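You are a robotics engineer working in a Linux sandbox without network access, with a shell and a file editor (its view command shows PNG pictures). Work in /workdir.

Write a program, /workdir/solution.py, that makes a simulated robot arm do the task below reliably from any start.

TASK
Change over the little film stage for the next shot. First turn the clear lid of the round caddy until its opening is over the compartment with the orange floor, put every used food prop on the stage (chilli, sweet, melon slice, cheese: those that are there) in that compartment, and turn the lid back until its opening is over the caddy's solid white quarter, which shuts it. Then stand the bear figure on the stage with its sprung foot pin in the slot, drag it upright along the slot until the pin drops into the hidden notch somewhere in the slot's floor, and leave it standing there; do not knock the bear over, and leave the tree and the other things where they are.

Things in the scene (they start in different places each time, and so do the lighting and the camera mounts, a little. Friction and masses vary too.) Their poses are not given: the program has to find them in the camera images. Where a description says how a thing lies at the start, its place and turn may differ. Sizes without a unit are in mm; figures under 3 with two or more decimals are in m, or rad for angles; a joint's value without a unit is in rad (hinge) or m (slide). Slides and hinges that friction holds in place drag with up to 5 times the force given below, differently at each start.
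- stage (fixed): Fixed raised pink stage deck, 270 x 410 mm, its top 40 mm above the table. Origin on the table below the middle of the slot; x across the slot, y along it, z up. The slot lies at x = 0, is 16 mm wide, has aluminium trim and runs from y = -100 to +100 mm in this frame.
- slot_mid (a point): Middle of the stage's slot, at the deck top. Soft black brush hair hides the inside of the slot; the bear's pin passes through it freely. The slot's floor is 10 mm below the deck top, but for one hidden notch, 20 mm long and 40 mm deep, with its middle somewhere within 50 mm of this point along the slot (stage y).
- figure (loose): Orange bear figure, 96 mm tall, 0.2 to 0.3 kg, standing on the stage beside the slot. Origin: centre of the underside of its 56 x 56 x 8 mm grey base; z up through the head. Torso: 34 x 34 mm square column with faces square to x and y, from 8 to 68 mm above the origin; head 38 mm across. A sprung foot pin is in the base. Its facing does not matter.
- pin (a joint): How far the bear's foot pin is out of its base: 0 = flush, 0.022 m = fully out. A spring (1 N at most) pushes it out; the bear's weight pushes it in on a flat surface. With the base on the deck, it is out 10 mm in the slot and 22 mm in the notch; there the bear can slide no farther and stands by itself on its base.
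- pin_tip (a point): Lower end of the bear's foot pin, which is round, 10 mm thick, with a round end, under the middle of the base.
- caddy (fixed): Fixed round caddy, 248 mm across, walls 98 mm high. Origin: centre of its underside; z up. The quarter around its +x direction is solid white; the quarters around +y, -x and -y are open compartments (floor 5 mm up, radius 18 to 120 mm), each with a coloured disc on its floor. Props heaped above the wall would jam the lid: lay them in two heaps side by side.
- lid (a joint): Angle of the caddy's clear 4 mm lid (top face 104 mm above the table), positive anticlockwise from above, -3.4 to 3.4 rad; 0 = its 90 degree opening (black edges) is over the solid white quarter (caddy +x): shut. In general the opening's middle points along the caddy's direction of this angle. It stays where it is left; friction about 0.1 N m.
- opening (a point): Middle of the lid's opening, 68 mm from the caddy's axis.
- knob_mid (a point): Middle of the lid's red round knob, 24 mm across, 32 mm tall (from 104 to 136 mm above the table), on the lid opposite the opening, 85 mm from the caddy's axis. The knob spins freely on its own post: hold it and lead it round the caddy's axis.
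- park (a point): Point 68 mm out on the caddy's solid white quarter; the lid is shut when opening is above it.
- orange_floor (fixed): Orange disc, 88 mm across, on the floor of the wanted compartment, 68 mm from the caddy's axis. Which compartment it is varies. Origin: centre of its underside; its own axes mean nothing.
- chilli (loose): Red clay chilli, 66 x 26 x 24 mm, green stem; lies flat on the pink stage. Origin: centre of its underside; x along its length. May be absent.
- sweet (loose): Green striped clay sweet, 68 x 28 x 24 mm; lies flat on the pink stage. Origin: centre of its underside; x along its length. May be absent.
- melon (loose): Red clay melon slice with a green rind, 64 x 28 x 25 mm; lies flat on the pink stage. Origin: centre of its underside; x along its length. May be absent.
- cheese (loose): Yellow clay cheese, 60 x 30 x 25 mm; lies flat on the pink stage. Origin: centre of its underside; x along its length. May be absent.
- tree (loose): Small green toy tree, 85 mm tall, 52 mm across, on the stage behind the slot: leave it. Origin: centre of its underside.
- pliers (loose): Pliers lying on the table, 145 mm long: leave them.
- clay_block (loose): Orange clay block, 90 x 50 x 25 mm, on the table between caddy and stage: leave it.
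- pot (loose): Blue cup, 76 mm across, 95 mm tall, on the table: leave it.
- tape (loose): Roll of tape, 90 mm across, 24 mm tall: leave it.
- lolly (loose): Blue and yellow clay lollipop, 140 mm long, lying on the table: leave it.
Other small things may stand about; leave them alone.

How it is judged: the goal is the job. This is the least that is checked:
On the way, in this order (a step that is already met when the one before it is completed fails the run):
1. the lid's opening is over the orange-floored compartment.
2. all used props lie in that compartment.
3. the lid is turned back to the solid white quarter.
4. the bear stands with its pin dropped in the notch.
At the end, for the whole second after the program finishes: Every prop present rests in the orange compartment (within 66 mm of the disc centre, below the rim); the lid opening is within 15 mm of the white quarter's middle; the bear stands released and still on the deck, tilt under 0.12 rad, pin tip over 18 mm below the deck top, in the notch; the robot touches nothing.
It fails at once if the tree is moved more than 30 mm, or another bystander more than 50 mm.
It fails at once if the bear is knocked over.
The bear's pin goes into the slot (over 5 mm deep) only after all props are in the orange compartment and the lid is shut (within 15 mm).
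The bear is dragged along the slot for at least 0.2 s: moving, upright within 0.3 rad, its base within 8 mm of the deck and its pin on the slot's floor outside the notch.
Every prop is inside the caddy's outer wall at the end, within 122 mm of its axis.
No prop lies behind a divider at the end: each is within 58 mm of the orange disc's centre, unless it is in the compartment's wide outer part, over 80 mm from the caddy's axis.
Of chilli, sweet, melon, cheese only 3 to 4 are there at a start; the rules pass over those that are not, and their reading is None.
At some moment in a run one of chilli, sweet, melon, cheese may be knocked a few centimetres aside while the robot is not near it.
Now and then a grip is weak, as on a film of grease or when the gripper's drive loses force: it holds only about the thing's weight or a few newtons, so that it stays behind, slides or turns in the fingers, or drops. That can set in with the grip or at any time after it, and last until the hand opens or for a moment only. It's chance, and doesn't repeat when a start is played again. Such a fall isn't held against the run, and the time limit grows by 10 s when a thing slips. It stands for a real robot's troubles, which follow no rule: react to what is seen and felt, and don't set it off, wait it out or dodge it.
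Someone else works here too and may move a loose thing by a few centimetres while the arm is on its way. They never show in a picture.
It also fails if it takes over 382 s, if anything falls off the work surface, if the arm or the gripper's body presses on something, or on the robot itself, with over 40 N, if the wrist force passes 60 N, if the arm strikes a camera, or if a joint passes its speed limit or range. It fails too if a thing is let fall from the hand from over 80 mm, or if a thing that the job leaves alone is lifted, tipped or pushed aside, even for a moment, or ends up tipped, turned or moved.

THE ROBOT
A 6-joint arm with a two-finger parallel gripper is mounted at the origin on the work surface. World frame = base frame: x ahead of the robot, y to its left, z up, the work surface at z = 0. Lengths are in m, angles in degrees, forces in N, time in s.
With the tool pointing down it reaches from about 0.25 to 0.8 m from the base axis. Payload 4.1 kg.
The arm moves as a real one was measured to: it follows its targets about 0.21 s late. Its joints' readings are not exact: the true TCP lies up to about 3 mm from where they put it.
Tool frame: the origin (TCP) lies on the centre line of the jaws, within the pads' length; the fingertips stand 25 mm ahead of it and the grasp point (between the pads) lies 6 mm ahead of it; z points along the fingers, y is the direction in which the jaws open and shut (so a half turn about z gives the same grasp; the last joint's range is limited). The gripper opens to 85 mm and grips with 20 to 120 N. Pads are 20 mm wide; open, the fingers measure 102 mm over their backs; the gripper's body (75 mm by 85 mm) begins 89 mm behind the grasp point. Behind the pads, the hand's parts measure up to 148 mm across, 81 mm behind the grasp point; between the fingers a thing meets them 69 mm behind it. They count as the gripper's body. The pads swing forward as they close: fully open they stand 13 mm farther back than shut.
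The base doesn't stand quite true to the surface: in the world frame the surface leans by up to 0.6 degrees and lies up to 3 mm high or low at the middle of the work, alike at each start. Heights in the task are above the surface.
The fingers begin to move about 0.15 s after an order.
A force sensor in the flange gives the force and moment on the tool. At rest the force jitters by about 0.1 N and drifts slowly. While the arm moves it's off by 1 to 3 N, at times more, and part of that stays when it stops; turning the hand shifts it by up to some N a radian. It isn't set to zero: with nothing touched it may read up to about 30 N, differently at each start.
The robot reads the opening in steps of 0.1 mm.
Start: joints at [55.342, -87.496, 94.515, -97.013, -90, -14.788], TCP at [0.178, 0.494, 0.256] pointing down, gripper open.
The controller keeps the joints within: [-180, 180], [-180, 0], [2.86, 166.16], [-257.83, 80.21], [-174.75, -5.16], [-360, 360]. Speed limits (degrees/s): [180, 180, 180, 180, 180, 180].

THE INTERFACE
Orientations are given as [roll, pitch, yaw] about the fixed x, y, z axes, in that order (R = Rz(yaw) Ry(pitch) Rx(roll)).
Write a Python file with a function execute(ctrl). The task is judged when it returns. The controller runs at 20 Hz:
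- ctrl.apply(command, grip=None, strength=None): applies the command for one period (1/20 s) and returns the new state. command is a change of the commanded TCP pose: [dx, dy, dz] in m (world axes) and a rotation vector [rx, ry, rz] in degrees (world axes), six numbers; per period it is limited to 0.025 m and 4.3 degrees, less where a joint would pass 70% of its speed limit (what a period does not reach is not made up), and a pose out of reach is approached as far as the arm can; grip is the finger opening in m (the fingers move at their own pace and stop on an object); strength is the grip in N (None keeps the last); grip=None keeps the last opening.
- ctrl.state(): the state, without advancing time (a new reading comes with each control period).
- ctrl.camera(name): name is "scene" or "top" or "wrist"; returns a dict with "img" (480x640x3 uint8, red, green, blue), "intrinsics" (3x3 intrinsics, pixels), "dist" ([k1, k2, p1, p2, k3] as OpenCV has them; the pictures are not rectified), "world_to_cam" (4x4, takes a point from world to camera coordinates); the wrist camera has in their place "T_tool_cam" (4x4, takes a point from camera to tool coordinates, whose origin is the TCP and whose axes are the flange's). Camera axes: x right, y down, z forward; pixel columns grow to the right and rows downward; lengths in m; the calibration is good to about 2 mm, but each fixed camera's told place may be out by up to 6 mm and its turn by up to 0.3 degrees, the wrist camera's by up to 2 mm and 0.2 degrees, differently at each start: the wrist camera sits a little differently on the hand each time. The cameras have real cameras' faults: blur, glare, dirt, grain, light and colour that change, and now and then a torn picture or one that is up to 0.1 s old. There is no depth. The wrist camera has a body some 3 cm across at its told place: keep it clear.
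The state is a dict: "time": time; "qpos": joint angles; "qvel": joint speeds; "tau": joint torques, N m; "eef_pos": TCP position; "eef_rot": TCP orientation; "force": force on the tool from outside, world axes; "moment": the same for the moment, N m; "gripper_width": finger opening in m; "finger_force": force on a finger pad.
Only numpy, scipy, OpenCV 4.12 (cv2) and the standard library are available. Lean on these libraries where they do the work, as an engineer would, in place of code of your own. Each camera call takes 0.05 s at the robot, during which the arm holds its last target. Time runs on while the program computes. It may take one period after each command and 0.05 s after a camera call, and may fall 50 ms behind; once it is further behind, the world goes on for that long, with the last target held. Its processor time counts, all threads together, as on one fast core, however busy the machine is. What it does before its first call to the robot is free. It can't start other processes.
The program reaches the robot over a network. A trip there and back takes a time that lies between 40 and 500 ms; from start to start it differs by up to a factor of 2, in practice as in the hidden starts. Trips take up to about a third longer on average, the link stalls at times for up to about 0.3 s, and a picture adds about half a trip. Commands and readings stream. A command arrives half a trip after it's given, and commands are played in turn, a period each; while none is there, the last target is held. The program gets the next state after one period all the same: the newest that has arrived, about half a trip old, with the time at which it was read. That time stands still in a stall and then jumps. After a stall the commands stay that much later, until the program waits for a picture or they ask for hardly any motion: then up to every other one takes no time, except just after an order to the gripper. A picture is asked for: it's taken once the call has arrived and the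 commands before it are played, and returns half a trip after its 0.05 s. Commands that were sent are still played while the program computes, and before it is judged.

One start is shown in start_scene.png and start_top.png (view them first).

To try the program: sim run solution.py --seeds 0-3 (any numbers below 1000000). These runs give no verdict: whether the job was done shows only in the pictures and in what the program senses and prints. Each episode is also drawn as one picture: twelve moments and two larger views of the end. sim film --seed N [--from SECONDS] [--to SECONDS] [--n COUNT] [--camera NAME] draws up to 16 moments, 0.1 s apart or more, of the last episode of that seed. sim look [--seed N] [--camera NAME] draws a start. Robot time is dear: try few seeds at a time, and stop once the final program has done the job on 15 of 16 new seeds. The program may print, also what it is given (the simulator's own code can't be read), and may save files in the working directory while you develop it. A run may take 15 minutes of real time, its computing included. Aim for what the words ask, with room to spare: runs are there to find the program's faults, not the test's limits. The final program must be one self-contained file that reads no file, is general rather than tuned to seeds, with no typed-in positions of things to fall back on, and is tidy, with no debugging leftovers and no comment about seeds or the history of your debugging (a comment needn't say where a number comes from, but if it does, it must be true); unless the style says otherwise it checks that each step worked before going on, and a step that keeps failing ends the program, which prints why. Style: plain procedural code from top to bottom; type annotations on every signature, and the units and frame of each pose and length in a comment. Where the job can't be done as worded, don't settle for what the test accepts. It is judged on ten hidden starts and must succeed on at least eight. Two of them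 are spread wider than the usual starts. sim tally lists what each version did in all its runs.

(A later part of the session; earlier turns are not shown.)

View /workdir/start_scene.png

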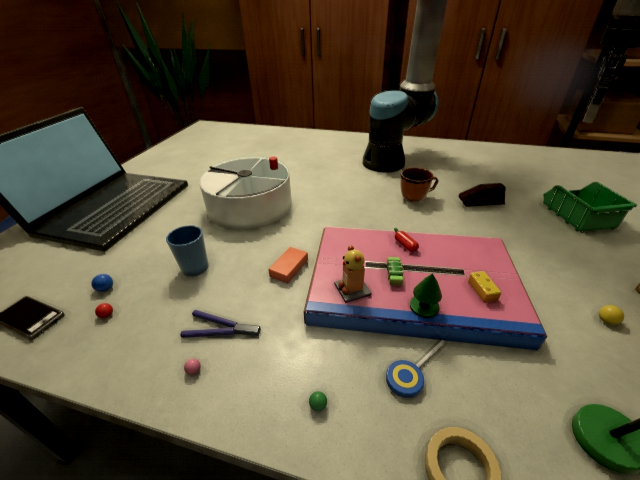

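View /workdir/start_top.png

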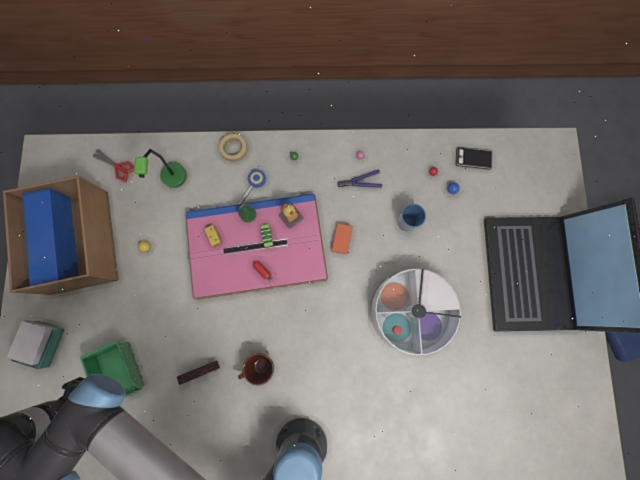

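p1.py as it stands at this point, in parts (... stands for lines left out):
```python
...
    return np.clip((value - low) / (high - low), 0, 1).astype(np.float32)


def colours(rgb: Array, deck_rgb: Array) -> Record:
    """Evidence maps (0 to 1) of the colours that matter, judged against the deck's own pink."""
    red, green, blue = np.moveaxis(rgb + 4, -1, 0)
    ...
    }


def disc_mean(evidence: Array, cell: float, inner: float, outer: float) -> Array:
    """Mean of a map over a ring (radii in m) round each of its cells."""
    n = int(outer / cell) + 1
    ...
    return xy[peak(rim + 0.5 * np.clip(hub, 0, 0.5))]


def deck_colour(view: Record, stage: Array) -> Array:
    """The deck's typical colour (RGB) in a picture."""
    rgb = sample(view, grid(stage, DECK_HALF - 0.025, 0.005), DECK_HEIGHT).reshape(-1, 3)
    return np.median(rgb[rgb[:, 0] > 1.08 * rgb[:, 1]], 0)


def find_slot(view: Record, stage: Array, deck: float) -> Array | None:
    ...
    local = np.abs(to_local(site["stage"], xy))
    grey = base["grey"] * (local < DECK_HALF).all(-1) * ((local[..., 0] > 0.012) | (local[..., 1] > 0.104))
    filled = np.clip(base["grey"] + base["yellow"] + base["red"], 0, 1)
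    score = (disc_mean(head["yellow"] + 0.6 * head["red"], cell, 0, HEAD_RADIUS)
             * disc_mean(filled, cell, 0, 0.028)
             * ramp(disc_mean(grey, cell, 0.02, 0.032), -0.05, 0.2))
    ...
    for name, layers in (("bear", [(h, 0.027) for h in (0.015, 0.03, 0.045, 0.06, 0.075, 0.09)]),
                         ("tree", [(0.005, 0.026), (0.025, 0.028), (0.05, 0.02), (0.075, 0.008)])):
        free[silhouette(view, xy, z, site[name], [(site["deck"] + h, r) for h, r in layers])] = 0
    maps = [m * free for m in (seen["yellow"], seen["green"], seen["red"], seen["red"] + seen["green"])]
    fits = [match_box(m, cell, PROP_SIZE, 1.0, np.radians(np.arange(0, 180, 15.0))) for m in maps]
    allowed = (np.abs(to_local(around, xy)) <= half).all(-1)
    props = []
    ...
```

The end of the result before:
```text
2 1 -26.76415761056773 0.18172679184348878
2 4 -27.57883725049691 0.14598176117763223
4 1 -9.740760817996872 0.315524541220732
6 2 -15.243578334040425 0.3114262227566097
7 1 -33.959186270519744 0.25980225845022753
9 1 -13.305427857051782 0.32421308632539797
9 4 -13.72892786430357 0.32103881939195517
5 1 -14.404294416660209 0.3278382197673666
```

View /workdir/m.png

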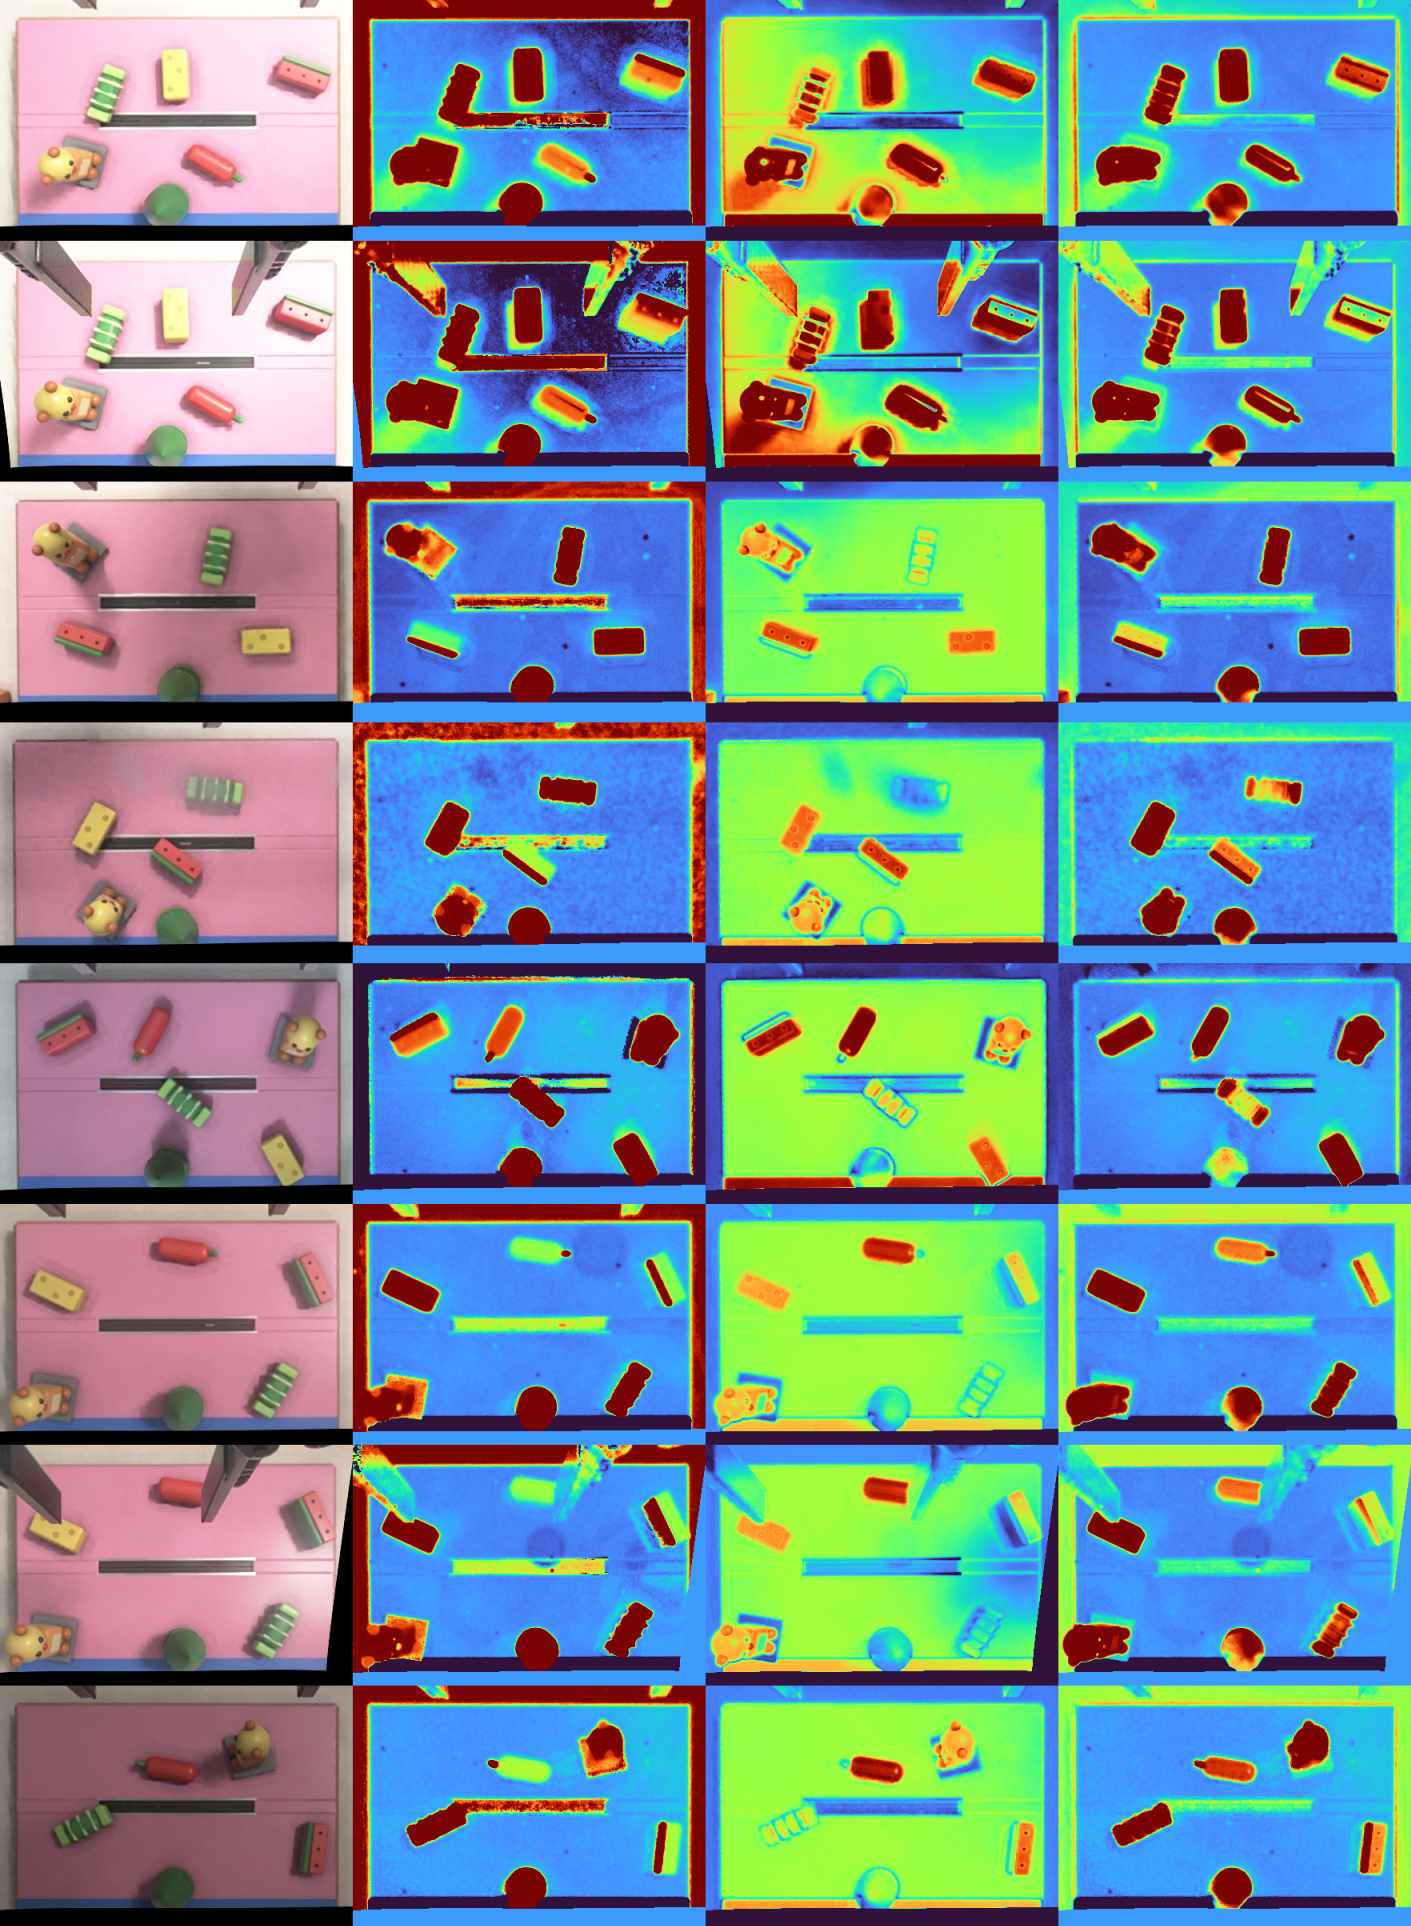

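```bash
cd /workdir; python3 - <<'E'
s=open('p1.py').read()
a=s.index('def colours');b=s.index('def disc_mean')
s=s[:a]+'''def hue_saturation(rgb: Array) -> tuple[Array, Array]:
    """Hue (degrees: red 0, yellow 60, pink below 0; white glare leaves it alone) and saturation."""
    chroma = rgb @ np.exp(2j * np.pi / 3 * np.arange(3))
    return np.degrees(np.angle(chroma)), np.abs(chroma) / (rgb.max(-1) + 5)


def colours(rgb: Array, pink: Array) -> Record:
    """Evidence maps (0 to 1) of the colours that matter, judged against the deck's own pink (RGB)."""
    hue, saturation = hue_saturation(rgb)
    deck_hue, deck_saturation = hue_saturation(pink)
    red_from = max(2.4 + 0.5 * deck_hue, -8.0)
    vivid = ramp(saturation, 0.20, 0.28)
    return {
        "red": vivid * ramp(hue, red_from - 2, red_from + 2) * ramp(hue, 26, 18),
        "yellow": vivid * ramp(hue, 18, 26) * ramp(hue, 72, 62),
        "green": ramp(saturation, 0.06, 0.12) * ramp(hue, 62, 72) * ramp(hue, 165, 150),
        "grey": ramp(saturation, 0.8 * deck_saturation, 0.4 * deck_saturation)
        * ramp(rgb.max(-1), 235, 205) * ramp(rgb.max(-1), 4, 12),
    }


'''+s[b:]
s=s.replace('''    maps = [m * free for m in (seen["yellow"], seen["green"], seen["red"], seen["red"] + seen["green"])]
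''','''    melon = cv2.morphologyEx(seen["red"] + seen["green"], cv2.MORPH_CLOSE, np.ones((4, 4)))
    maps = [m * free for m in (seen["yellow"], seen["green"], seen["red"], melon)]
''').replace("np.ones((4, 4))","np.ones((5, 5))")
s=s.replace('head["yellow"] + 0.6 * head["red"]','head["yellow"] + 0.7 * head["red"]')
open('p1.py','w').write(s)
E
python3 t1.py | grep -v -e caddy -e '  t ' -e deck
```

```bash
cd /workdir; cat > p2.py <<'E'


# ---------------------------------------------------------------- moving the arm

PERIOD = 0.05  # s
FAST, SLOW = 0.35, 0.08  # peak TCP speeds, m/s
TURN_RATE = np.radians(60)  # peak, rad/s
TRAVEL_HEIGHT = 0.160  # TCP above the deck, m: a held prop clears the bear and the knob
SURVEY_HEIGHT = 0.430  # TCP world z, m: the wrist camera sees the whole stage or caddy
CAMERA_IN_TOOL = np.array([0.067, -0.015, -0.164])  # nominal mount, tool frame, m; for aiming only
UP = np.array([0.0, 0.0, 1.0])  # world
TRIES = 4


def give_up(reason: str) -> NoReturn:
    """End the program."""
    raise RuntimeError(reason)


def note(arm: Record, text: str) -> None:
    """Print a line of progress."""
    print(f"{arm['state']['time']:6.1f} s  {text}")


def tip_reach(opening: float) -> float:
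    """How far (m, tool z) the fingertips stand ahead of the TCP at an opening (m)."""
    return 0.025 - 0.013 * (opening / 0.085) ** 2.5


def adopt_state(arm: Record) -> None:
    """Take the resting arm's measured TCP (world) as the controller's target."""
    arm["target_pos"] = np.array(arm["state"]["eef_pos"])
    arm["target_rot"] = Rotation.from_euler("xyz", arm["state"]["eef_rot"], degrees=True)


def step(arm: Record, pose: Array, grip: float | None = None, strength: float | None = None) -> Record:
    """Command a nearby pose (world), and an opening (m) and grip force (N), for one period."""
    rotation = tool_rotation(pose)
    turn = (rotation * arm["target_rot"].inv()).as_rotvec(degrees=True)
    arm["state"] = arm["ctrl"].apply([*(pose[:3] - arm["target_pos"]), *turn], grip=grip, strength=strength)
    arm.update(pose=pose.copy(), target_pos=pose[:3].copy(), target_rot=rotation)
    return arm["state"]


def wait(arm: Record, seconds: float) -> Array:
    """Hold still for a time on the robot's clock; return the force (world, N) at its end."""
    until = arm["state"]["time"] + seconds
    forces = [step(arm, arm["pose"])["force"]]
    while arm["state"]["time"] < until:
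        forces.append(step(arm, arm["pose"])["force"])
    return np.mean(forces[-3:], 0)


def settle(arm: Record) -> None:
    """Wait until the free arm has arrived; make up for motion that the controller cut short."""
    for _ in range(TRIES):
        for _ in range(40):
            state = step(arm, arm["pose"])
            measured = Rotation.from_euler("xyz", state["eef_rot"], degrees=True)
            miss = np.linalg.norm(state["eef_pos"] - arm["pose"][:3])
            if miss + 0.2 * (measured * arm["target_rot"].inv()).magnitude() < 0.0005:
                return
        if miss < 0.003 and (measured * arm["target_rot"].inv()).magnitude() < 0.01:
            return
        adopt_state(arm)
    give_up(f"the arm cannot reach {np.round(arm['pose'], 3)}")


def follow(arm: Record, path: Callable[[float], Array], seconds: float,
           stop: Callable[[Record], bool] | None = None) -> bool:
    """Ease along path(0..1) of poses (world), which takes seconds at peak speed; False if stopped."""
    count = int(max(seconds * np.pi / 2, 0.4) / PERIOD) + 1
    for share in (1 - np.cos(np.pi * np.arange(1, count + 1) / count)) / 2:
        state = step(arm, path(share))
        if stop and stop(state):
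            return False
    return True


def glide(arm: Record, goal: Array, speed: float = FAST, stop: Callable[[Record], bool] | None = None,
          turn_rate: float = TURN_RATE) -> bool:
    """Move straight to a pose (world) at a peak speed (m/s) and turn rate (rad/s); False if stopped."""
    start, change = arm["pose"], goal - arm["pose"]
    distance = np.linalg.norm(change[:3])
    seconds = max(distance / speed, np.linalg.norm(change[3:]) / turn_rate, np.sqrt(distance / 0.6))
    return follow(arm, lambda share: start + share * change, seconds, stop)


def at_height(pose: Array, z: float) -> Array:
    """The same pose at world height z (m)."""
    return np.array([pose[0], pose[1], z, pose[3], pose[4]])


def shifted(pose: Array, offset: Array) -> Array:
    """A pose moved by a world vector (m)."""
    return pose + np.array([*offset, 0, 0])


def lower(arm: Record, goal: Array, speed: float = SLOW) -> bool:
    """Go down to a pose (world); on meeting anything, go back at once and return False."""
    start, rest = arm["pose"], arm["state"]["force"]

    def bumped(state: Record) -> bool:
        return np.linalg.norm(state["force"] - rest) > 9

    clear = glide(arm, goal, speed, bumped) and not any(bumped(step(arm, goal)) for _ in range(14))
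    if not clear:
        note(arm, "met something on the way down")
        step(arm, at_height(arm["pose"], min(arm["state"]["eef_pos"][2] + 0.003, arm["pose"][2] + 0.02)))
        glide(arm, start)
    return clear


def creep(arm: Record, direction: Array, distance: float, lead: float,
          stop: Callable[[Record], bool] | None = None) -> Array | None:
    """Feel along a unit direction (world) for up to a distance (m); the TCP (world) at first contact.

    The target never leads the measured TCP by more than lead (m), which bounds the push however
    late the readings come. Sideways forces are yielded to. The arm ends up where the push began.
    """
    start = arm["pose"][:3]
    rest = wait(arm, 0.3)
    while (arm["state"]["eef_pos"] - start) @ direction < distance - 0.0005:
        state = arm["state"]
        if stop and stop(state):
            return None
        force = state["force"] - rest
        push = -force @ direction
        if push > 3:
            touched = state["eef_pos"]
            firm = (rest - wait(arm, 0.7)) @ direction > 3.5
            if firm:
                back = min((touched - arm["pose"][:3]) @ direction, 0)
                glide(arm, shifted(arm["pose"], back * direction), SLOW)
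                return touched
            rest = rest - 0.5 * push * direction
            continue
        sideways = force + push * direction
        ahead = (arm["pose"][:3] - state["eef_pos"]) @ direction
        advance = np.clip(lead - ahead, 0, lead / 9)
        yielding = 3e-5 * np.sign(sideways) * (np.abs(sideways) > 3)
        step(arm, shifted(arm["pose"], advance * direction + yielding))
    return None


def set_jaws(arm: Record, opening: float, strength: float = 25.0) -> float:
    """Order an opening (m) and grip force (N); return the opening (m) at which the fingers stop."""
    until = step(arm, arm["pose"], opening, strength)["time"] + 2.2
    widths = {}
    while arm["state"]["time"] < until:
        state = step(arm, arm["pose"])
        widths[state["time"]] = state["gripper_width"]
        steady = len(widths) > 10 and np.ptp(list(widths.values())[-4:]) < 0.0003
        if steady and (abs(state["gripper_width"] - opening) < 0.001
                       or (state["gripper_width"] > opening and state["finger_force"] > 10)):
            break
    return arm["state"]["gripper_width"]


def rise(arm: Record, site: Record) -> None:
    """Go straight up to travel height if below it."""
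    if arm["pose"][2] < site["deck"] + TRAVEL_HEIGHT - 0.001:
        glide(arm, at_height(arm["pose"], site["deck"] + TRAVEL_HEIGHT))


def picture(arm: Record, name: str) -> Record:
    """A despeckled picture, taken at rest, with its calibration and world_to_cam."""
    settle(arm)
    view = dict(arm["ctrl"].camera(name))
    view["img"] = cv2.medianBlur(view["img"], 3).astype(np.float32)
    if name == "wrist":
        tool_to_world = np.eye(4)
        tool_to_world[:3, :3], tool_to_world[:3, 3] = arm["target_rot"].as_matrix(), arm["target_pos"]
        view["world_to_cam"] = np.linalg.inv(tool_to_world @ view["T_tool_cam"])
    arm["state"] = arm["ctrl"].state()
    return view


def look_from(arm: Record, site: Record, xy: Array, z: float, yaw: float, opening: float = 0.085) -> Record:
    """A wrist picture with the camera above world xy, the TCP at world height z and the jaws open (m)."""
    pose = np.array([*xy, z, yaw, 0.0])
    pose[:2] -= tool_rotation(pose).apply(CAMERA_IN_TOOL)[:2]
    rise(arm, site)
    step(arm, arm["pose"], opening)
    glide(arm, pose)
    view = picture(arm, "wrist")
    pink = deck_colour(view, site["stage"])
    if pink is not None:
        site["pink"] = pink
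    return view


# ---------------------------------------------------------------- keeping clear

def hand_points(opening: float) -> Array:
    """Points (tool frame, m) on the outside of the hand and its camera at an opening (m)."""
    half = opening / 2
    # Sections of a finger: distance behind its tip, distance from the centre line, half width.
    sections = [(0.0, half, 0.010), (0.0, half + 0.009, 0.010), (0.02, half + 0.009, 0.010),
                (0.043, half + 0.014, 0.011), (0.06, half + 0.014, 0.011), (0.078, half + 0.014, 0.019),
                (0.080, half + 0.033, 0.015), (0.09, half, 0.019), (0.105, half / 2 + 0.052, 0.015),
                (0.13, 0.072, 0.015), (0.112, 0.015, 0.038), (0.112, 0.043, 0.038)]
    points = [[x, side * y, tip_reach(opening) - back]
              for back, y, width in sections for side in (-1, 1) for x in (-width, 0, width)]
    return np.array(points + [CAMERA_IN_TOOL + [0.015, 0, 0.015]])


def columns(site: Record, props: list[Record], floor: float, with_bear: bool = True) -> Array:
    """What stands above world height floor, as upright cylinders [world x, y, radius, top z] in m."""
    deck, table = site["deck"], site["deck"] - DECK_HEIGHT
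    found = [[*site["tree"], r, deck + h] for r, h in ((0.029, 0.045), (0.019, 0.065), (0.009, 0.087))]
    if with_bear:
        found += [[*site["bear"], r, deck + h] for r, h in ((0.038, 0.009), (0.028, 0.022), (0.024, 0.097))]
    found += [[*xy, 0.016, prop["floor"] + PROP_HEIGHT] for prop in props
              for xy in to_world(prop["place"], [[-0.019, 0], [0, 0], [0.019, 0]])]
    found += [[*xy, 0.012, deck] for xy in grid(site["stage"], DECK_HALF - 0.01, 0.005)[::2, ::2].reshape(-1, 2)
              if floor < deck - 0.01]
    found.append([*site["caddy"], CADDY_RADIUS + 0.002, table + LID_HEIGHT])
    found.append([*(site["caddy"] - KNOB_ORBIT * heading(site["opening"])), 0.014, table + KNOB_TOP])
    found = np.array(found)
    return found[found[:, 3] > floor + 0.002]


def clearance(pose: Array, opening: float, obstacles: Array) -> float:
    """Least gap (m) between the hand, at a pose (world) or anywhere straight above it, and columns."""
    points = (tool_rotation(pose).apply(hand_points(opening)) + pose[:3])[:, None]
    beside = np.linalg.norm(points[..., :2] - obstacles[:, :2], axis=-1) - obstacles[:, 2]
    return float(np.maximum(beside, points[..., 2] - obstacles[:, 3]).min())


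def tip_pose(point: Array, yaw: float, tilt: float, opening: float) -> Array:
    """The pose (world) that puts the middle of the fingertips at a world point at an opening (m)."""
    pose = np.array([*point, yaw, tilt])
    return shifted(pose, tool_rotation(pose).apply([0, 0, -tip_reach(opening)]))


# ---------------------------------------------------------------- the stage

def survey(arm: Record, site: Record) -> list[Record]:
    """Look over the stage, each time from the other half; update bear and tree, return the props."""
    for _ in range(TRIES):
        site["survey_side"] *= -1
        xy = to_world(site["stage"], [0.035, 0.05 * site["survey_side"]])
        view = look_from(arm, site, xy, SURVEY_HEIGHT, site["stage"][2])
        stage = site["stage"] if site["slot_found"] else find_slot(view, site["stage"], site["deck"])
        if stage is None or site["pink"] is None:
            continue
        site.update(stage=stage, slot_found=True)
        bear, tree = find_bear(view, site, stage, DECK_HALF), find_tree(view, site)
        site.update({name: xy for name, xy in (("bear", bear), ("tree", tree)) if xy is not None})
        if "bear" in site and "tree" in site:
            props = find_props(view, site, stage, DECK_HALF + 0.01, site["deck"])
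            return [prop for prop in props if floor_under(site, prop["place"][:2]) == site["deck"]]
    give_up("cannot make out the slot, the bear and the tree")


def floor_under(site: Record, xy: Array) -> float | None:
    """World z (m) of the surface at world xy: deck, lid or table; None in the lid's opening."""
    table = site["deck"] - DECK_HEIGHT
    if (np.abs(to_local(site["stage"], xy)) < DECK_HALF + 0.002).all():
        return site["deck"]
    if np.linalg.norm(xy - site["caddy"]) > CADDY_RADIUS:
        return table
    along, across = to_local(np.array([*site["caddy"], site["opening"]]), xy)
    return None if along > abs(across) else table + LID_HEIGHT


def measure_deck(arm: Record, site: Record, props: list[Record]) -> None:
    """Touch a bare spot near the deck's middle with shut fingers to learn its world height."""
    spots = grid(site["stage"], (0.09, 0.15), 0.01).reshape(-1, 2)
    spots = spots[np.abs(to_local(site["stage"], spots)[:, 0]) > 0.025]
    things = np.array([site["bear"], site["tree"]] + [prop["place"][:2] for prop in props])
    room = np.linalg.norm(spots[:, None] - things, axis=-1).min(1)
    spot = spots[np.argmax(np.minimum(room, 0.12) - 0.1 * np.linalg.norm(spots - site["stage"][:2], axis=1))]
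    obstacles = columns(site, props, site["deck"])
    poses = [tip_pose(np.array([*spot, site["deck"] + 0.007]), site["stage"][2] + turn, 0, 0)
             for turn in (0, -np.pi / 4, np.pi / 4)]
    pose = max(poses, key=lambda p: min(clearance(p, 0, obstacles), 0.04))
    step(arm, arm["pose"], 0.0)
    glide(arm, at_height(pose, site["deck"] + TRAVEL_HEIGHT))
    glide(arm, shifted(pose, 0.03 * UP))
    touched = creep(arm, -UP, 0.019, 0.0013) if lower(arm, pose) else None
    if touched is None:
        give_up("the deck is not at the height where it should be")
    site["deck"] = touched[2] - tip_reach(0)
    note(arm, f"deck felt at z = {site['deck']:.4f} m")
E
cat > p3.py <<'E'


# ---------------------------------------------------------------- the lid

def see_lid(arm: Record, site: Record) -> None:
    """Update the caddy's axis and the lid's opening, and at first the quarters, from above the axis."""
    table = site["deck"] - DECK_HEIGHT
    for offset in ((0.01, 0), (0.02, 0.03), (0.02, -0.03), (0.04, 0)):  # world, m: out of any glare
        view = look_from(arm, site, site["caddy"] + offset, SURVEY_HEIGHT, 0.0)
        lid = find_lid(view, site["caddy"], table)
        if lid is None:
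            continue
        site["caddy"], site["opening"] = lid
        if "orange" in site:
            return
        quarters = find_quarters(view, site["caddy"], table)
        if quarters is not None:
            site["white"], site["orange"] = quarters
            return
    give_up("cannot make out the caddy's lid and compartments")


def lead_knob(arm: Record, site: Record, turn: float) -> None:
    """Take the knob and lead it round the caddy's axis by an angle (rad, anticlockwise)."""
    start = site["opening"] + np.pi
    yaw = wrap(start + turn / 2, np.pi) - turn / 2
    tips = site["deck"] - DECK_HEIGHT + LID_HEIGHT + 0.013  # world z, m

    def arc(share: float) -> Array:
        knob = site["caddy"] + KNOB_ORBIT * heading(start + share * turn)
        return tip_pose(np.array([*knob, tips]), yaw + share * turn, 0, KNOB_WIDTH)

    step(arm, arm["pose"], 0.055)
    glide(arm, shifted(arc(0), 0.04 * UP))
    if not lower(arm, arc(0)):
        return
    width = set_jaws(arm, 0.0, 20.0)
    if abs(width - KNOB_WIDTH) < 0.005:
        # The jaws lie along the path and leave a little play, so the stiff arm never fights the axis.
        set_jaws(arm, width + 0.001, 40.0)
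        rest = arm["state"]["force"]
        if not follow(arm, arc, abs(turn) / np.radians(40),
                      lambda state: np.linalg.norm(state["force"] - rest) > 22):
            note(arm, "the lid resists")
        wait(arm, 0.5)
    else:
        note(arm, "missed the knob")
    set_jaws(arm, 0.055)


def turn_lid(arm: Record, site: Record, goal: float) -> None:
    """Turn the lid to a joint angle (rad, 0 = shut) and see that it is there."""
    for attempt in range(TRIES + 1):
        error = goal - site["lid_angle"]
        if abs(error) < np.radians(3.5):
            note(arm, f"lid at {np.degrees(site['lid_angle']):.0f} degrees")
            return
        if attempt < TRIES:
            lead_knob(arm, site, error)
            see_lid(arm, site)
            halfway = goal - error / 2
            site["lid_angle"] = halfway + wrap(site["opening"] - site["white"] - halfway)
    give_up("the lid will not turn to where it is wanted")


# ---------------------------------------------------------------- the props

HEAP_RADIUS, HEAP_OFFSET = 0.075, 0.017  # m, along and across the compartment's middle line
RELEASE_HEIGHTS = (0.026, 0.038, 0.056, 0.068)  # m above the table: underside of each prop in turn
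TIP_GAP = 0.005  # m from the fingertips to the surface under a prop


def grasp_pose(prop: Record, grasp: Record) -> Array:
    """The pose (world) at which a planned grasp closes on a prop."""
    yaw = grasp["yaw"] + wrap(prop["place"][2] + grasp["turn"] - grasp["yaw"], np.pi)
    xy = prop["place"][:2] + (grasp["shift"] + 0.007 * np.tan(grasp["tilt"])) * heading(yaw)
    tips = prop["floor"] + TIP_GAP + 0.010 * abs(np.sin(grasp["tilt"]))
    return tip_pose(np.array([*xy, tips]), yaw, grasp["tilt"], PROP_SIZE[0 if grasp["turn"] else 1] - 0.004)


def plan_grasp(site: Record, prop: Record, others: list[Record]) -> Record:
    """The plainest grasp that keeps the hand clear; across the prop if possible, else end to end.

    turn (rad) is from the prop's length to tool x; shift (m) is from its middle along tool x.
    """
    obstacles = columns(site, others, prop["floor"])
    choices = [(0.0, opening, shift, tilt) for opening in (0.056, 0.044) for shift in (0, -0.012, 0.012)
               for tilt in (0, -0.3, 0.3, -0.55, 0.55)]
    choices += [(np.pi / 2, 0.085, 0, tilt) for tilt in (0, -0.3, 0.3)]
    grasps = []
    for turn, opening, shift, tilt in choices:
        yaw = wrap(prop["place"][2] + turn, np.pi)
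        grasp = {"turn": turn, "yaw": yaw, "opening": opening, "shift": shift, "tilt": tilt}
        grasp["gap"] = clearance(grasp_pose(prop, grasp), opening, obstacles)
        awkward = 0.1 * abs(shift) + 0.008 * abs(tilt) + 0.005 * turn + 0.002 * (opening < 0.05)
        grasp["merit"] = min(grasp["gap"], 0.010) - awkward
        grasps.append(grasp)
    return max(grasps, key=lambda grasp: grasp["merit"])


def nearest_prop(props: list[Record], xy: Array, within: float) -> Record | None:
    """The prop nearest to world xy, if it is within a distance (m)."""
    near = [prop for prop in props if np.linalg.norm(prop["place"][:2] - xy) < within]
    return min(near, key=lambda prop: np.linalg.norm(prop["place"][:2] - xy), default=None)


def pick(arm: Record, site: Record, prop: Record) -> Record | None:
    """Look again from above and from close by, then grip a prop; return the grasp if it is held."""
    floor = prop["floor"]
    yaw = wrap(prop["place"][2], np.pi)
    view = look_from(arm, site, prop["place"][:2] + 0.02 * heading(yaw),
                     max(floor, site["deck"]) + TRAVEL_HEIGHT + 0.02, yaw)
    bear = find_bear(view, site, np.array([*site["bear"], 0.0]), (0.05, 0.05))
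    if bear is not None:
        site["bear"] = bear
    props = find_props(view, site, prop["place"], (0.09, 0.09), floor)
    prop = nearest_prop(props, prop["place"][:2], 0.06)
    if prop is None:
        note(arm, "the prop is no longer there")
        return None
    grasp = plan_grasp(site, prop, [other for other in props if other is not prop])
    if grasp["gap"] < 0:
        note(arm, "no room for the fingers")
        return None
    pose = grasp_pose(prop, grasp)
    step(arm, arm["pose"], grasp["opening"])
    glide(arm, at_height(pose, max(floor, site["deck"]) + TRAVEL_HEIGHT - 0.02))
    glide(arm, shifted(pose, 0.032 * UP))
    close = find_props(picture(arm, "wrist"), site, prop["place"], (0.02, 0.02), floor)
    close = nearest_prop(close, prop["place"][:2], 0.008)
    if close is None or abs(wrap(close["place"][2] - prop["place"][2], np.pi)) > 0.25:
        note(arm, "the prop has moved")
        return None
    pose = (pose + grasp_pose(close, grasp)) / 2
    if floor == site["deck"]:
        arrived = lower(arm, pose, 0.05)
    else:  # this surface's height has not been felt
        arrived = lower(arm, shifted(pose, 0.007 * UP), 0.05) and creep(arm, -UP, 0.026, 0.0013) is not None
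        glide(arm, shifted(arm["pose"], (TIP_GAP + 0.003) * UP), SLOW)
    if arrived and set_jaws(arm, 0.0) > 0.016:
        return grasp
    note(arm, "missed the prop")
    set_jaws(arm, grasp["opening"])
    return None


def detour(site: Record, start: Array, goal: Array) -> list[Array]:
    """A waypoint (world x, y in m), if one is needed, that keeps a load from passing over bear or tree."""
    def gap(route: list[Array]) -> float:
        points = np.concatenate([np.linspace(a, b, 30) for a, b in zip(route, route[1:])])
        return min(np.linalg.norm(points - site[name], axis=1).min() for name in ("bear", "tree"))

    def cost(via: list[Array]) -> float:
        route = [start, *via, goal]
        length = np.linalg.norm(np.diff(route, axis=0), axis=1).sum()
        return length + 0.03 * len(via) + 10 * max(0.07 - gap(route), 0)

    spots = grid(site["stage"], (0.1, 0.15), 0.05).reshape(-1, 2)
    return min([[]] + [[spot] for spot in spots], key=cost)


def deliver(arm: Record, site: Record, grasp: Record, number: int) -> bool:
    """Carry the held prop to its heap in the open compartment and let go; False if it is lost."""
    def dropped(state: Record) -> bool:
        return state["gripper_width"] < 0.014

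    compartment = np.array([*site["caddy"], site["orange"]])
    side = 0 if grasp["turn"] else (-1) ** number
    yaw = arm["pose"][3] + wrap(site["orange"] - arm["pose"][3], np.pi)
    shift = grasp["shift"] * heading(yaw)
    tips = (site["deck"] - DECK_HEIGHT + RELEASE_HEIGHTS[min(number, 3)] + TIP_GAP
            + 0.03 * abs(np.sin(grasp["tilt"])) + (0.01 if grasp["turn"] else 0))  # world z, m
    middle = tip_pose(np.array([*(to_world(compartment, [0.072, 0]) + shift), tips]), yaw, 0, PROP_SIZE[1])
    heap = middle.copy()
    heap[:2] = to_world(compartment, [HEAP_RADIUS, side * HEAP_OFFSET]) + shift
    heap[3] += 0.07 * side
    high = max(site["deck"] + TRAVEL_HEIGHT, arm["pose"][2] + 0.045)
    route = [at_height(arm["pose"], high)]
    route += [np.array([*xy, high, (arm["pose"][3] + yaw) / 2, 0]) for xy in detour(site, arm["pose"][:2], middle[:2])]
    route.append(at_height(middle, high))
    held = all(glide(arm, pose, 0.28, dropped) for pose in route)
    if held:
        settle(arm)
        held = not dropped(arm["state"])
    if not held:
        site["drops"].append(np.array(arm["state"]["eef_pos"][:2]))
        note(arm, "the prop slipped out")
        return False
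    entry = site["deck"] - DECK_HEIGHT + LID_HEIGHT + 0.010  # TCP world z, m: the prop is past the lid
    if not lower(arm, at_height(middle, max(entry, middle[2])), 0.12):
        give_up("the way into the compartment is blocked")
    if not lower(arm, heap, 0.05):
        settle(arm)
    if dropped(arm["state"]):
        site["drops"].append(middle[:2])
        note(arm, "the prop slipped out at the compartment")
        held = False
    else:
        set_jaws(arm, min(arm["state"]["gripper_width"] + 0.012, 0.085))
    glide(arm, at_height(middle, max(entry, middle[2]) + 0.01))
    return held


def search(arm: Record, site: Record) -> list[Record]:
    """Props off the stage, on the lid or the table: near where any fell, then all round the stage."""
    table = site["deck"] - DECK_HEIGHT
    spots = [xy + [dx, 0] for xy in site["drops"][-1:] for dx in (0.03, -0.1, 0.15)]
    spots += list(to_world(site["stage"], [[-0.14, 0], [0.12, 0]]))
    for spot in spots:
        spot = spot * np.clip(np.linalg.norm(spot), 0.38, 0.7) / np.linalg.norm(spot)
        view = look_from(arm, site, spot, SURVEY_HEIGHT - 0.03, 0.0)
        props = [prop for floor in (table + LID_HEIGHT, table)
                 for prop in find_props(view, site, np.array([*spot, 0.0]), (0.17, 0.28), floor)
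                 if floor_under(site, prop["place"][:2]) == floor and is_new(site, prop)]
        if props:
            return props
    return []


def is_new(site: Record, prop: Record) -> bool:
    """Whether a find off the stage is a prop: not under the lid, nor there in the first top picture."""
    if prop["floor"] > site["deck"]:
        return prop["quality"] > 0.5
    top = site["top"]
    before = colours(sample(top, grid(prop["place"], (0.024, 0.010), 0.002), prop["floor"] + 0.02),
                     deck_colour(top, site["stage"]))
    return float(np.mean(before["red"] + before["yellow"] + before["green"])) < 0.3


def clear_props(arm: Record, site: Record, first_count: int) -> None:
    """Put every prop in the open compartment."""
    delivered, failures, expected, last_total = 0, 0, 3, first_count
    while failures < 2 * TRIES:
        props = survey(arm, site) or survey(arm, site)
        # A count stands once two surveys running agree on it.
        expected = max(expected, min(last_total, delivered + len(props), 4))
        last_total = delivered + len(props)
        if not props and delivered < expected:
            props = search(arm, site)
        if not props:
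            opening = site["caddy"] + DISC_ORBIT * heading(site["orange"])
            fell_in = sum(np.linalg.norm(xy - opening) < 0.12 for xy in site["drops"])
            if delivered + fell_in < expected:
                give_up("a prop is missing")
            note(arm, "the stage is clear of props")
            return
        merits = [plan_grasp(site, prop, [other for other in props if other is not prop])["merit"]
                  for prop in props]
        ranked = np.argsort(merits)[::-1]
        grasp = pick(arm, site, props[ranked[failures % len(props) if failures > 1 else 0]])
        if grasp is not None and deliver(arm, site, grasp, delivered):
            delivered += 1
            note(arm, f"prop {delivered} is in the compartment")
        else:
            failures += 1
    give_up("cannot get the props into the compartment")


# ---------------------------------------------------------------- the bear

# The long pads would pinch the head from straight above; tilted, they pass behind it to the torso.
BEAR_TILT = np.radians(40)
BEAR_OPENING = 0.064  # m
BEAR_LIFT = 0.004  # m: carried this low, the bear stays on its feet if it slips
DRAG_START, DRAG_END = 0.074, 0.062  # m, stage |y|: both beyond wherever the notch may be


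def bear_pose(site: Record, place: Array, lift: float) -> Array:
    """The pose (world) that holds the bear's torso, with the bear at a place and lifted (m)."""
    crossing = np.array([*place[:2], site["deck"] + 0.038 + lift])
    pose = tip_pose(crossing, place[2], BEAR_TILT, TORSO_WIDTH)
    return shifted(pose, tool_rotation(pose).apply([0, 0, 0.010]))


def held_bear(site: Record, tcp: Array) -> Array:
    """Where the held bear is (stage x, y in m) for a TCP (world), with the jaws along the slot."""
    return to_local(site["stage"], tcp[:2] - bear_pose(site, site["stage"], 0)[:2] + site["stage"][:2])


def see_bear(arm: Record, site: Record) -> Array:
    """The standing bear's place (world), from straight above."""
    for attempt in range(TRIES):
        view = look_from(arm, site, site["bear"] + 0.02 * (attempt > 1), site["deck"] + 0.18, site["stage"][2])
        head = find_bear(view, site, np.array([*site["bear"], 0.0]), (0.06, 0.06))
        place = None if head is None else fit_base(view, site, head)
        if place is not None and np.linalg.norm(place[:2] - head) < 0.008:
            site["bear"] = place[:2]
            return place
        survey(arm, site)
    give_up("cannot see the bear standing upright")


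def bear_route(site: Record, place: Array) -> list[Array]:
    """The bear's places (world) from a grasp to beside the slot, turned so the jaws lie along it."""
    stage = site["stage"]
    x, y = to_local(stage, place[:2])
    if abs(x) < 0.010 and abs(y) < SLOT_SIZE[0] / 2:
        stops = [[x, y]]
    else:
        end = np.sign(y - to_local(stage, site["tree"])[1]) if x > 0 else np.sign(y)
        stops = [[np.copysign(max(abs(x), 0.016), x), y], [np.copysign(0.012, x), np.copysign(DRAG_START, end)]]
    obstacles = columns(site, [], site["deck"], with_bear=False)
    best, best_merit = [], -np.inf
    for turn in wrap(place[2] - stage[2], np.pi / 2) + np.array([0, -np.pi / 2, np.pi / 2]):
        route = [np.array([*place[:2], stage[2] + turn])]
        route += [np.array([*to_world(stage, stop), stage[2] + turn]) for stop in stops]
        route[-1][2] = stage[2]
        gap = min(clearance(bear_pose(site, between, 0), BEAR_OPENING, obstacles)
                  for a, b in zip(route, route[1:]) for between in np.linspace(a, b, 6))
        merit = min(gap, 0.015) - 0.004 * abs(turn)
        if gap > 0.002 and merit > best_merit:
            best, best_merit = route, merit
    return best or give_up("no room to take the bear")


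def grip_bear(arm: Record, site: Record, place: Array) -> bool:
    """Check from just above that the bear is still at a place (world), then grip its torso."""
    pose = bear_pose(site, place, 0)
    step(arm, arm["pose"], BEAR_OPENING)
    glide(arm, shifted(pose, 0.11 * UP))
    glide(arm, shifted(pose, 0.08 * UP))
    head = find_bear(picture(arm, "wrist"), site, place, (0.03, 0.03))
    if head is None or np.linalg.norm(head - place[:2]) > 0.010:
        note(arm, "the bear has moved")
        return False
    return lower(arm, pose) and abs(set_jaws(arm, 0.0, 35.0) - TORSO_WIDTH) < 0.003


def seat_pin(arm: Record, site: Record, route: list[Array], slipped: Callable[[Record], bool]) -> bool:
    """Carry the bear along a route (world), feel its pin into the slot and stand it there."""
    glide(arm, bear_pose(site, route[0], BEAR_LIFT), SLOW)
    for place in route[1:]:
        if not glide(arm, bear_pose(site, place, BEAR_LIFT), 0.05, slipped, np.radians(25)):
            return False
    wait(arm, 0.6)
    x = to_local(site["stage"], route[-1][:2])[0]
    across = np.array([*heading(site["stage"][2]), 0]) * (-1 if x > 0 else 1)
    wall = creep(arm, across, abs(x) + 0.010, 0.0016, slipped)
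    if wall is None:
        return False
    note(arm, f"pin against the slot's far wall at {held_bear(site, wall).round(4)}")
    glide(arm, shifted(arm["pose"], -0.003 * across), SLOW)
    wait(arm, 0.4)
    if creep(arm, -UP, BEAR_LIFT + 0.004, 0.001, slipped) is None:
        return False
    glide(arm, shifted(arm["pose"], 0.0018 * UP), SLOW)  # the base skims the deck, which leans a little
    wait(arm, 0.4)
    return True


def drag_to_notch(arm: Record, site: Record, slipped: Callable[[Record], bool]) -> bool:
    """Drag the bear along the slot until its pin is caught both ways; leave it midway in the notch."""
    sign = -1 if held_bear(site, arm["pose"][:3])[1] > 0 else 1
    for sign in (site.setdefault("drag_sign", sign), -site["drag_sign"]):
        site["drag_sign"] = sign
        along = sign * np.array([*heading(site["stage"][2] + np.pi / 2), 0])
        left = DRAG_END - sign * held_bear(site, arm["pose"][:3])[1]
        front = creep(arm, along, left, 0.0026, slipped)
        if slipped(arm["state"]):
            return False
        if front is None:
            continue
        glide(arm, shifted(arm["pose"], -0.003 * along), SLOW)
        wait(arm, 0.4)
        back = creep(arm, -along, 0.014, 0.002, slipped)
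        if back is None or (front - back) @ along < 0.006:
            return False
        note(arm, f"notch felt, with {1000 * (front - back) @ along:.0f} mm of play")
        glide(arm, shifted(arm["pose"], ((front + back) / 2 - arm["pose"][:3]) @ along * along), SLOW)
        site["notch"] = held_bear(site, arm["pose"][:3])[1]
        wait(arm, 0.4)
        return True
    return False


def stand_bear(arm: Record, site: Record) -> None:
    """Bring the bear's pin into the slot and along it into the notch; see that it stands there."""
    def slipped(state: Record) -> bool:
        return abs(state["gripper_width"] - width) > 0.003

    for offset in (0.0, 0.03, -0.03):  # stage y, m
        view = look_from(arm, site, to_world(site["stage"], [0.02, offset]), site["deck"] + 0.22, site["stage"][2])
        stage = find_slot(view, site["stage"], site["deck"])
        if stage is not None:
            site["stage"] = stage
            break
    place = see_bear(arm, site)
    for _ in range(TRIES + 1):
        route = bear_route(site, place)
        site.pop("notch", None)
        if grip_bear(arm, site, route[0]):
            width = arm["state"]["gripper_width"]
            if not (seat_pin(arm, site, route, slipped) and drag_to_notch(arm, site, slipped)):
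                note(arm, "lost the feel of the bear; taking it afresh")
            creep(arm, -UP, BEAR_LIFT + 0.001, 0.001, slipped)
            site["bear"] = arm["pose"][:2] - bear_pose(site, np.array([0, 0, arm["pose"][3]]), 0)[:2]
        set_jaws(arm, BEAR_OPENING)
        glide(arm, at_height(arm["pose"], site["deck"] + TRAVEL_HEIGHT), 0.2)
        place = see_bear(arm, site)
        x, y = to_local(site["stage"], place[:2])
        if "notch" in site and abs(x) < 0.006 and abs(y - site["notch"]) < 0.007:
            note(arm, f"the bear stands in the notch, at stage x, y = {x:.4f}, {y:.4f} m")
            return
    give_up("cannot get the bear's pin into the notch")


# ---------------------------------------------------------------- the job

def change_over(arm: Record) -> None:
    """The whole job, step by step."""
    for _ in range(TRIES):
        top = picture(arm, "top")
        stage = rough_stage(top)
        if stage is not None:
            break
    else:
        give_up("cannot see the stage")
    # What is known of the scene, in the world frame; it is filled in and refined along the way.
    site = {"top": top, "stage": stage, "slot_found": False, "deck": DECK_HEIGHT, "pink": None,
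            "survey_side": -1, "caddy": rough_caddy(top), "opening": 0.0, "drops": []}
    props = survey(arm, site)
    measure_deck(arm, site, props)

    see_lid(arm, site)
    site["lid_angle"] = wrap(site["opening"] - site["white"])
    goal = wrap(site["orange"] - site["white"])
    if abs(goal) > 0.75 * np.pi:
        goal = np.copysign(np.pi, site["lid_angle"])
    turn_lid(arm, site, goal)
    clear_props(arm, site, len(props))
    see_lid(arm, site)
    site["lid_angle"] = goal + wrap(site["opening"] - site["white"] - goal)
    turn_lid(arm, site, 0.0)
    survey(arm, site)
    stand_bear(arm, site)


def execute(ctrl: Any) -> None:
    """Do the job, or print why it was given up."""
    state = ctrl.state()
    arm = {"ctrl": ctrl, "state": state,
           "pose": np.array([*state["eef_pos"], np.radians(state["eef_rot"][2]), 0.0])}
    adopt_state(arm)
    try:
        change_over(arm)
        note(arm, "done")
    except RuntimeError as reason:
        note(arm, f"giving up: {reason}")
E
python3 - <<'E'
s=open('/workdir/p1.py').read()
s=s.replace('''def deck_colour(view: Record, stage: Array) -> Array:
    """The deck's typical colour (RGB) in a picture."""
    rgb = sample(view, grid(stage, DECK_HALF - 0.025, 0.005), DECK_HEIGHT).reshape(-1, 3)
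    return np.median(rgb[rgb[:, 0] > 1.08 * rgb[:, 1]], 0)
''','''def deck_colour(view: Record, stage: Array) -> Array | None:
    """The deck's typical colour (RGB) in a picture, if enough of it shows."""
    rgb = sample(view, grid(stage, DECK_HALF - 0.025, 0.005), DECK_HEIGHT).reshape(-1, 3)
    pink = rgb[rgb[:, 0] > 1.08 * rgb[:, 1] + 10]
    return np.median(pink, 0) if len(pink) > 0.25 * len(rgb) else None
''')
open('/workdir/solution.py','w').write(s+open('/workdir/p2.py').read()+open('/workdir/p3.py').read())
E
cat > hook.py <<'E'


import pickle, os, traceback
_execute = execute
_picture = picture
LOG = {"s": [], "v": [], "n": []}
def picture(arm, name):
    v = _picture(arm, name)
    import sys
    f = sys._getframe(1); who = f.f_code.co_name + "<" + f.f_back.f_code.co_name
    LOG["v"].append(dict(v, img=v["img"].astype(np.uint8), t=arm["state"]["time"], who=who, site={k: x for k, x in f.f_locals.get("site", {}).items() if k != "top"}))
    return v
_step = step
def step(arm, pose, grip=None, strength=None):
    s = _step(arm, pose, grip, strength)
    LOG["s"].append([s["time"], *pose, *s["eef_pos"], *s["force"], s["gripper_width"], s["finger_force"], *s["moment"], *s["qpos"]])
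    return s
def execute(ctrl):
    try:
        _execute(ctrl)
    except Exception:
        print(traceback.format_exc())
    k = len(os.listdir("/workdir/logs"))
    pickle.dump(LOG, open(f"/workdir/logs/{k}.pkl", "wb"))
    print("log", k)
E
mkdir -p logs; cat > go.sh <<'E'
cat solution.py hook.py $2 > dev.py; sim run dev.py --seeds $1
E
python3 -c "import solution"
```

```text
    [0.5775 0.084 ] [ 0.5773  0.0835 -0.3665] [0.6388 0.1923] [(0.87, 62, 27), (0.81, 67, 30), (0.79, 65, 31), (0.75, 61, 33)]
    [0.5775 0.084 ] [ 0.5775  0.0828 -0.3665] [0.6382 0.1864] [(0.84, 67, 27), (0.84, 60, 31), (0.78, 66, 28), (0.69, 69, 27)]
    [0.5753 0.0822] [ 0.5773  0.0835 -0.3665] [0.6406 0.1902] [(0.85, 67, 26), (0.84, 61, 29), (0.77, 67, 30), (0.51, 61, 29)]
    [0.5077 0.2473] [0.5089 0.2473 0.576 ] [0.6448 0.2203] [(0.82, 64, 26), (0.81, 61, 32), (0.8, 67, 29), (0.77, 64, 31)]
    [0.5097 0.2474] [0.5088 0.2469 0.576 ] [0.645  0.2143] [(0.83, 63, 25), (0.8, 67, 27), (0.79, 64, 32), (0.75, 66, 25)]
    [0.5097 0.2474] [0.5087 0.2468 0.5585] [0.6449 0.2183] [(0.84, 64, 26), (0.79, 65, 29), (0.78, 67, 29), (0.76, 62, 33)]
    [0.465 0.121] [ 0.4662  0.1222 -0.733 ] [0.6443 0.2394] [(0.82, 64, 28), (0.79, 66, 26), (0.78, 61, 32)]
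    [0.467  0.1208] [ 0.4654  0.1205 -0.7505] [0.6438 0.2335] [(0.84, 64, 28), (0.81, 63, 33), (0.8, 67, 26)]
    None [ 0.4666  0.1229 -0.7505] [0.6441 0.2374] [(0.84, 66, 28), (0.82, 63, 32), (0.78, 67, 26)]
    [0.4861 0.3048] [0.4848 0.3053 0.2094] [0.6526 0.2083] [(0.82, 63, 26), (0.78, 65, 31), (0.73, 70, 26)]
    [0.4861 0.3048] [0.4859 0.3041 0.2269] [0.6526 0.2023] [(0.82, 62, 27), (0.74, 69, 27), (0.65, 64, 20), (0.45, 64, 34)]
    [0.4921 0.3087] [0.4856 0.3046 0.2269] [0.6526 0.2063] [(0.84, 62, 27), (0.73, 71, 27), (0.67, 65, 20), (0.36, 65, 34)]
    [0.5132 0.1373] [ 0.5135  0.1377 -0.6807] [0.5395 0.2256] [(0.76, 67, 29), (0.75, 65, 25), (0.67, 61, 37)]
    [0.5132 0.1373] [ 0.514   0.1376 -0.6807] [0.5412 0.2215] [(0.77, 66, 29), (0.71, 61, 35), (0.62, 63, 23)]
    [0.5132 0.1373] [ 0.5136  0.1382 -0.6807] [0.5414 0.2235] [(0.75, 66, 30), (0.73, 63, 27), (0.67, 62, 37)]
    [0.4722 0.3535] [ 0.471   0.3542 -0.1047] [0.6524 0.2286] [(0.85, 62, 30), (0.81, 61, 25), (0.81, 60, 32), (0.75, 69, 28)]
    [0.4699 0.3551] [ 0.4711  0.3539 -0.1047] [0.6531 0.2247] [(0.9, 61, 28), (0.81, 61, 25), (0.77, 69, 28), (0.7, 61, 34)]
    [0.4699 0.3551] [ 0.4712  0.3544 -0.1047] [0.6547 0.227 ] [(0.83, 62, 25), (0.74, 68, 30), (0.7, 61, 34)]
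    [0.4852 0.172 ] [ 0.4844  0.1729 -0.576 ] [0.6632 0.184 ] [(0.82, 63, 27), (0.81, 62, 32), (0.8, 66, 27)]
    [0.4852 0.172 ] [ 0.485   0.1727 -0.5411] [0.6637 0.18  ] [(0.81, 64, 27), (0.8, 67, 26), (0.67, 63, 35)]
    [0.4829 0.1737] [ 0.4848  0.1734 -0.5585] [0.6654 0.1823] [(0.81, 67, 27), (0.79, 64, 26), (0.65, 63, 36)]
    [0.6152 0.0118] [0.6146 0.0147 0.0698] [0.5918 0.1806] [(0.82, 64, 31), (0.8, 62, 26), (0.78, 66, 26), (0.74, 66, 32)]
    [0.6148 0.0138] [0.6155 0.0137 0.0698] [0.5926 0.1767] [(0.79, 66, 26), (0.78, 63, 32), (0.7, 60, 23), (0.55, 60, 24)]
    [0.6152 0.0118] [0.6143 0.0149 0.0524] [0.5922 0.1787] [(0.85, 64, 29), (0.8, 67, 27), (0.73, 54, 28), (0.7, 67, 31)]
```

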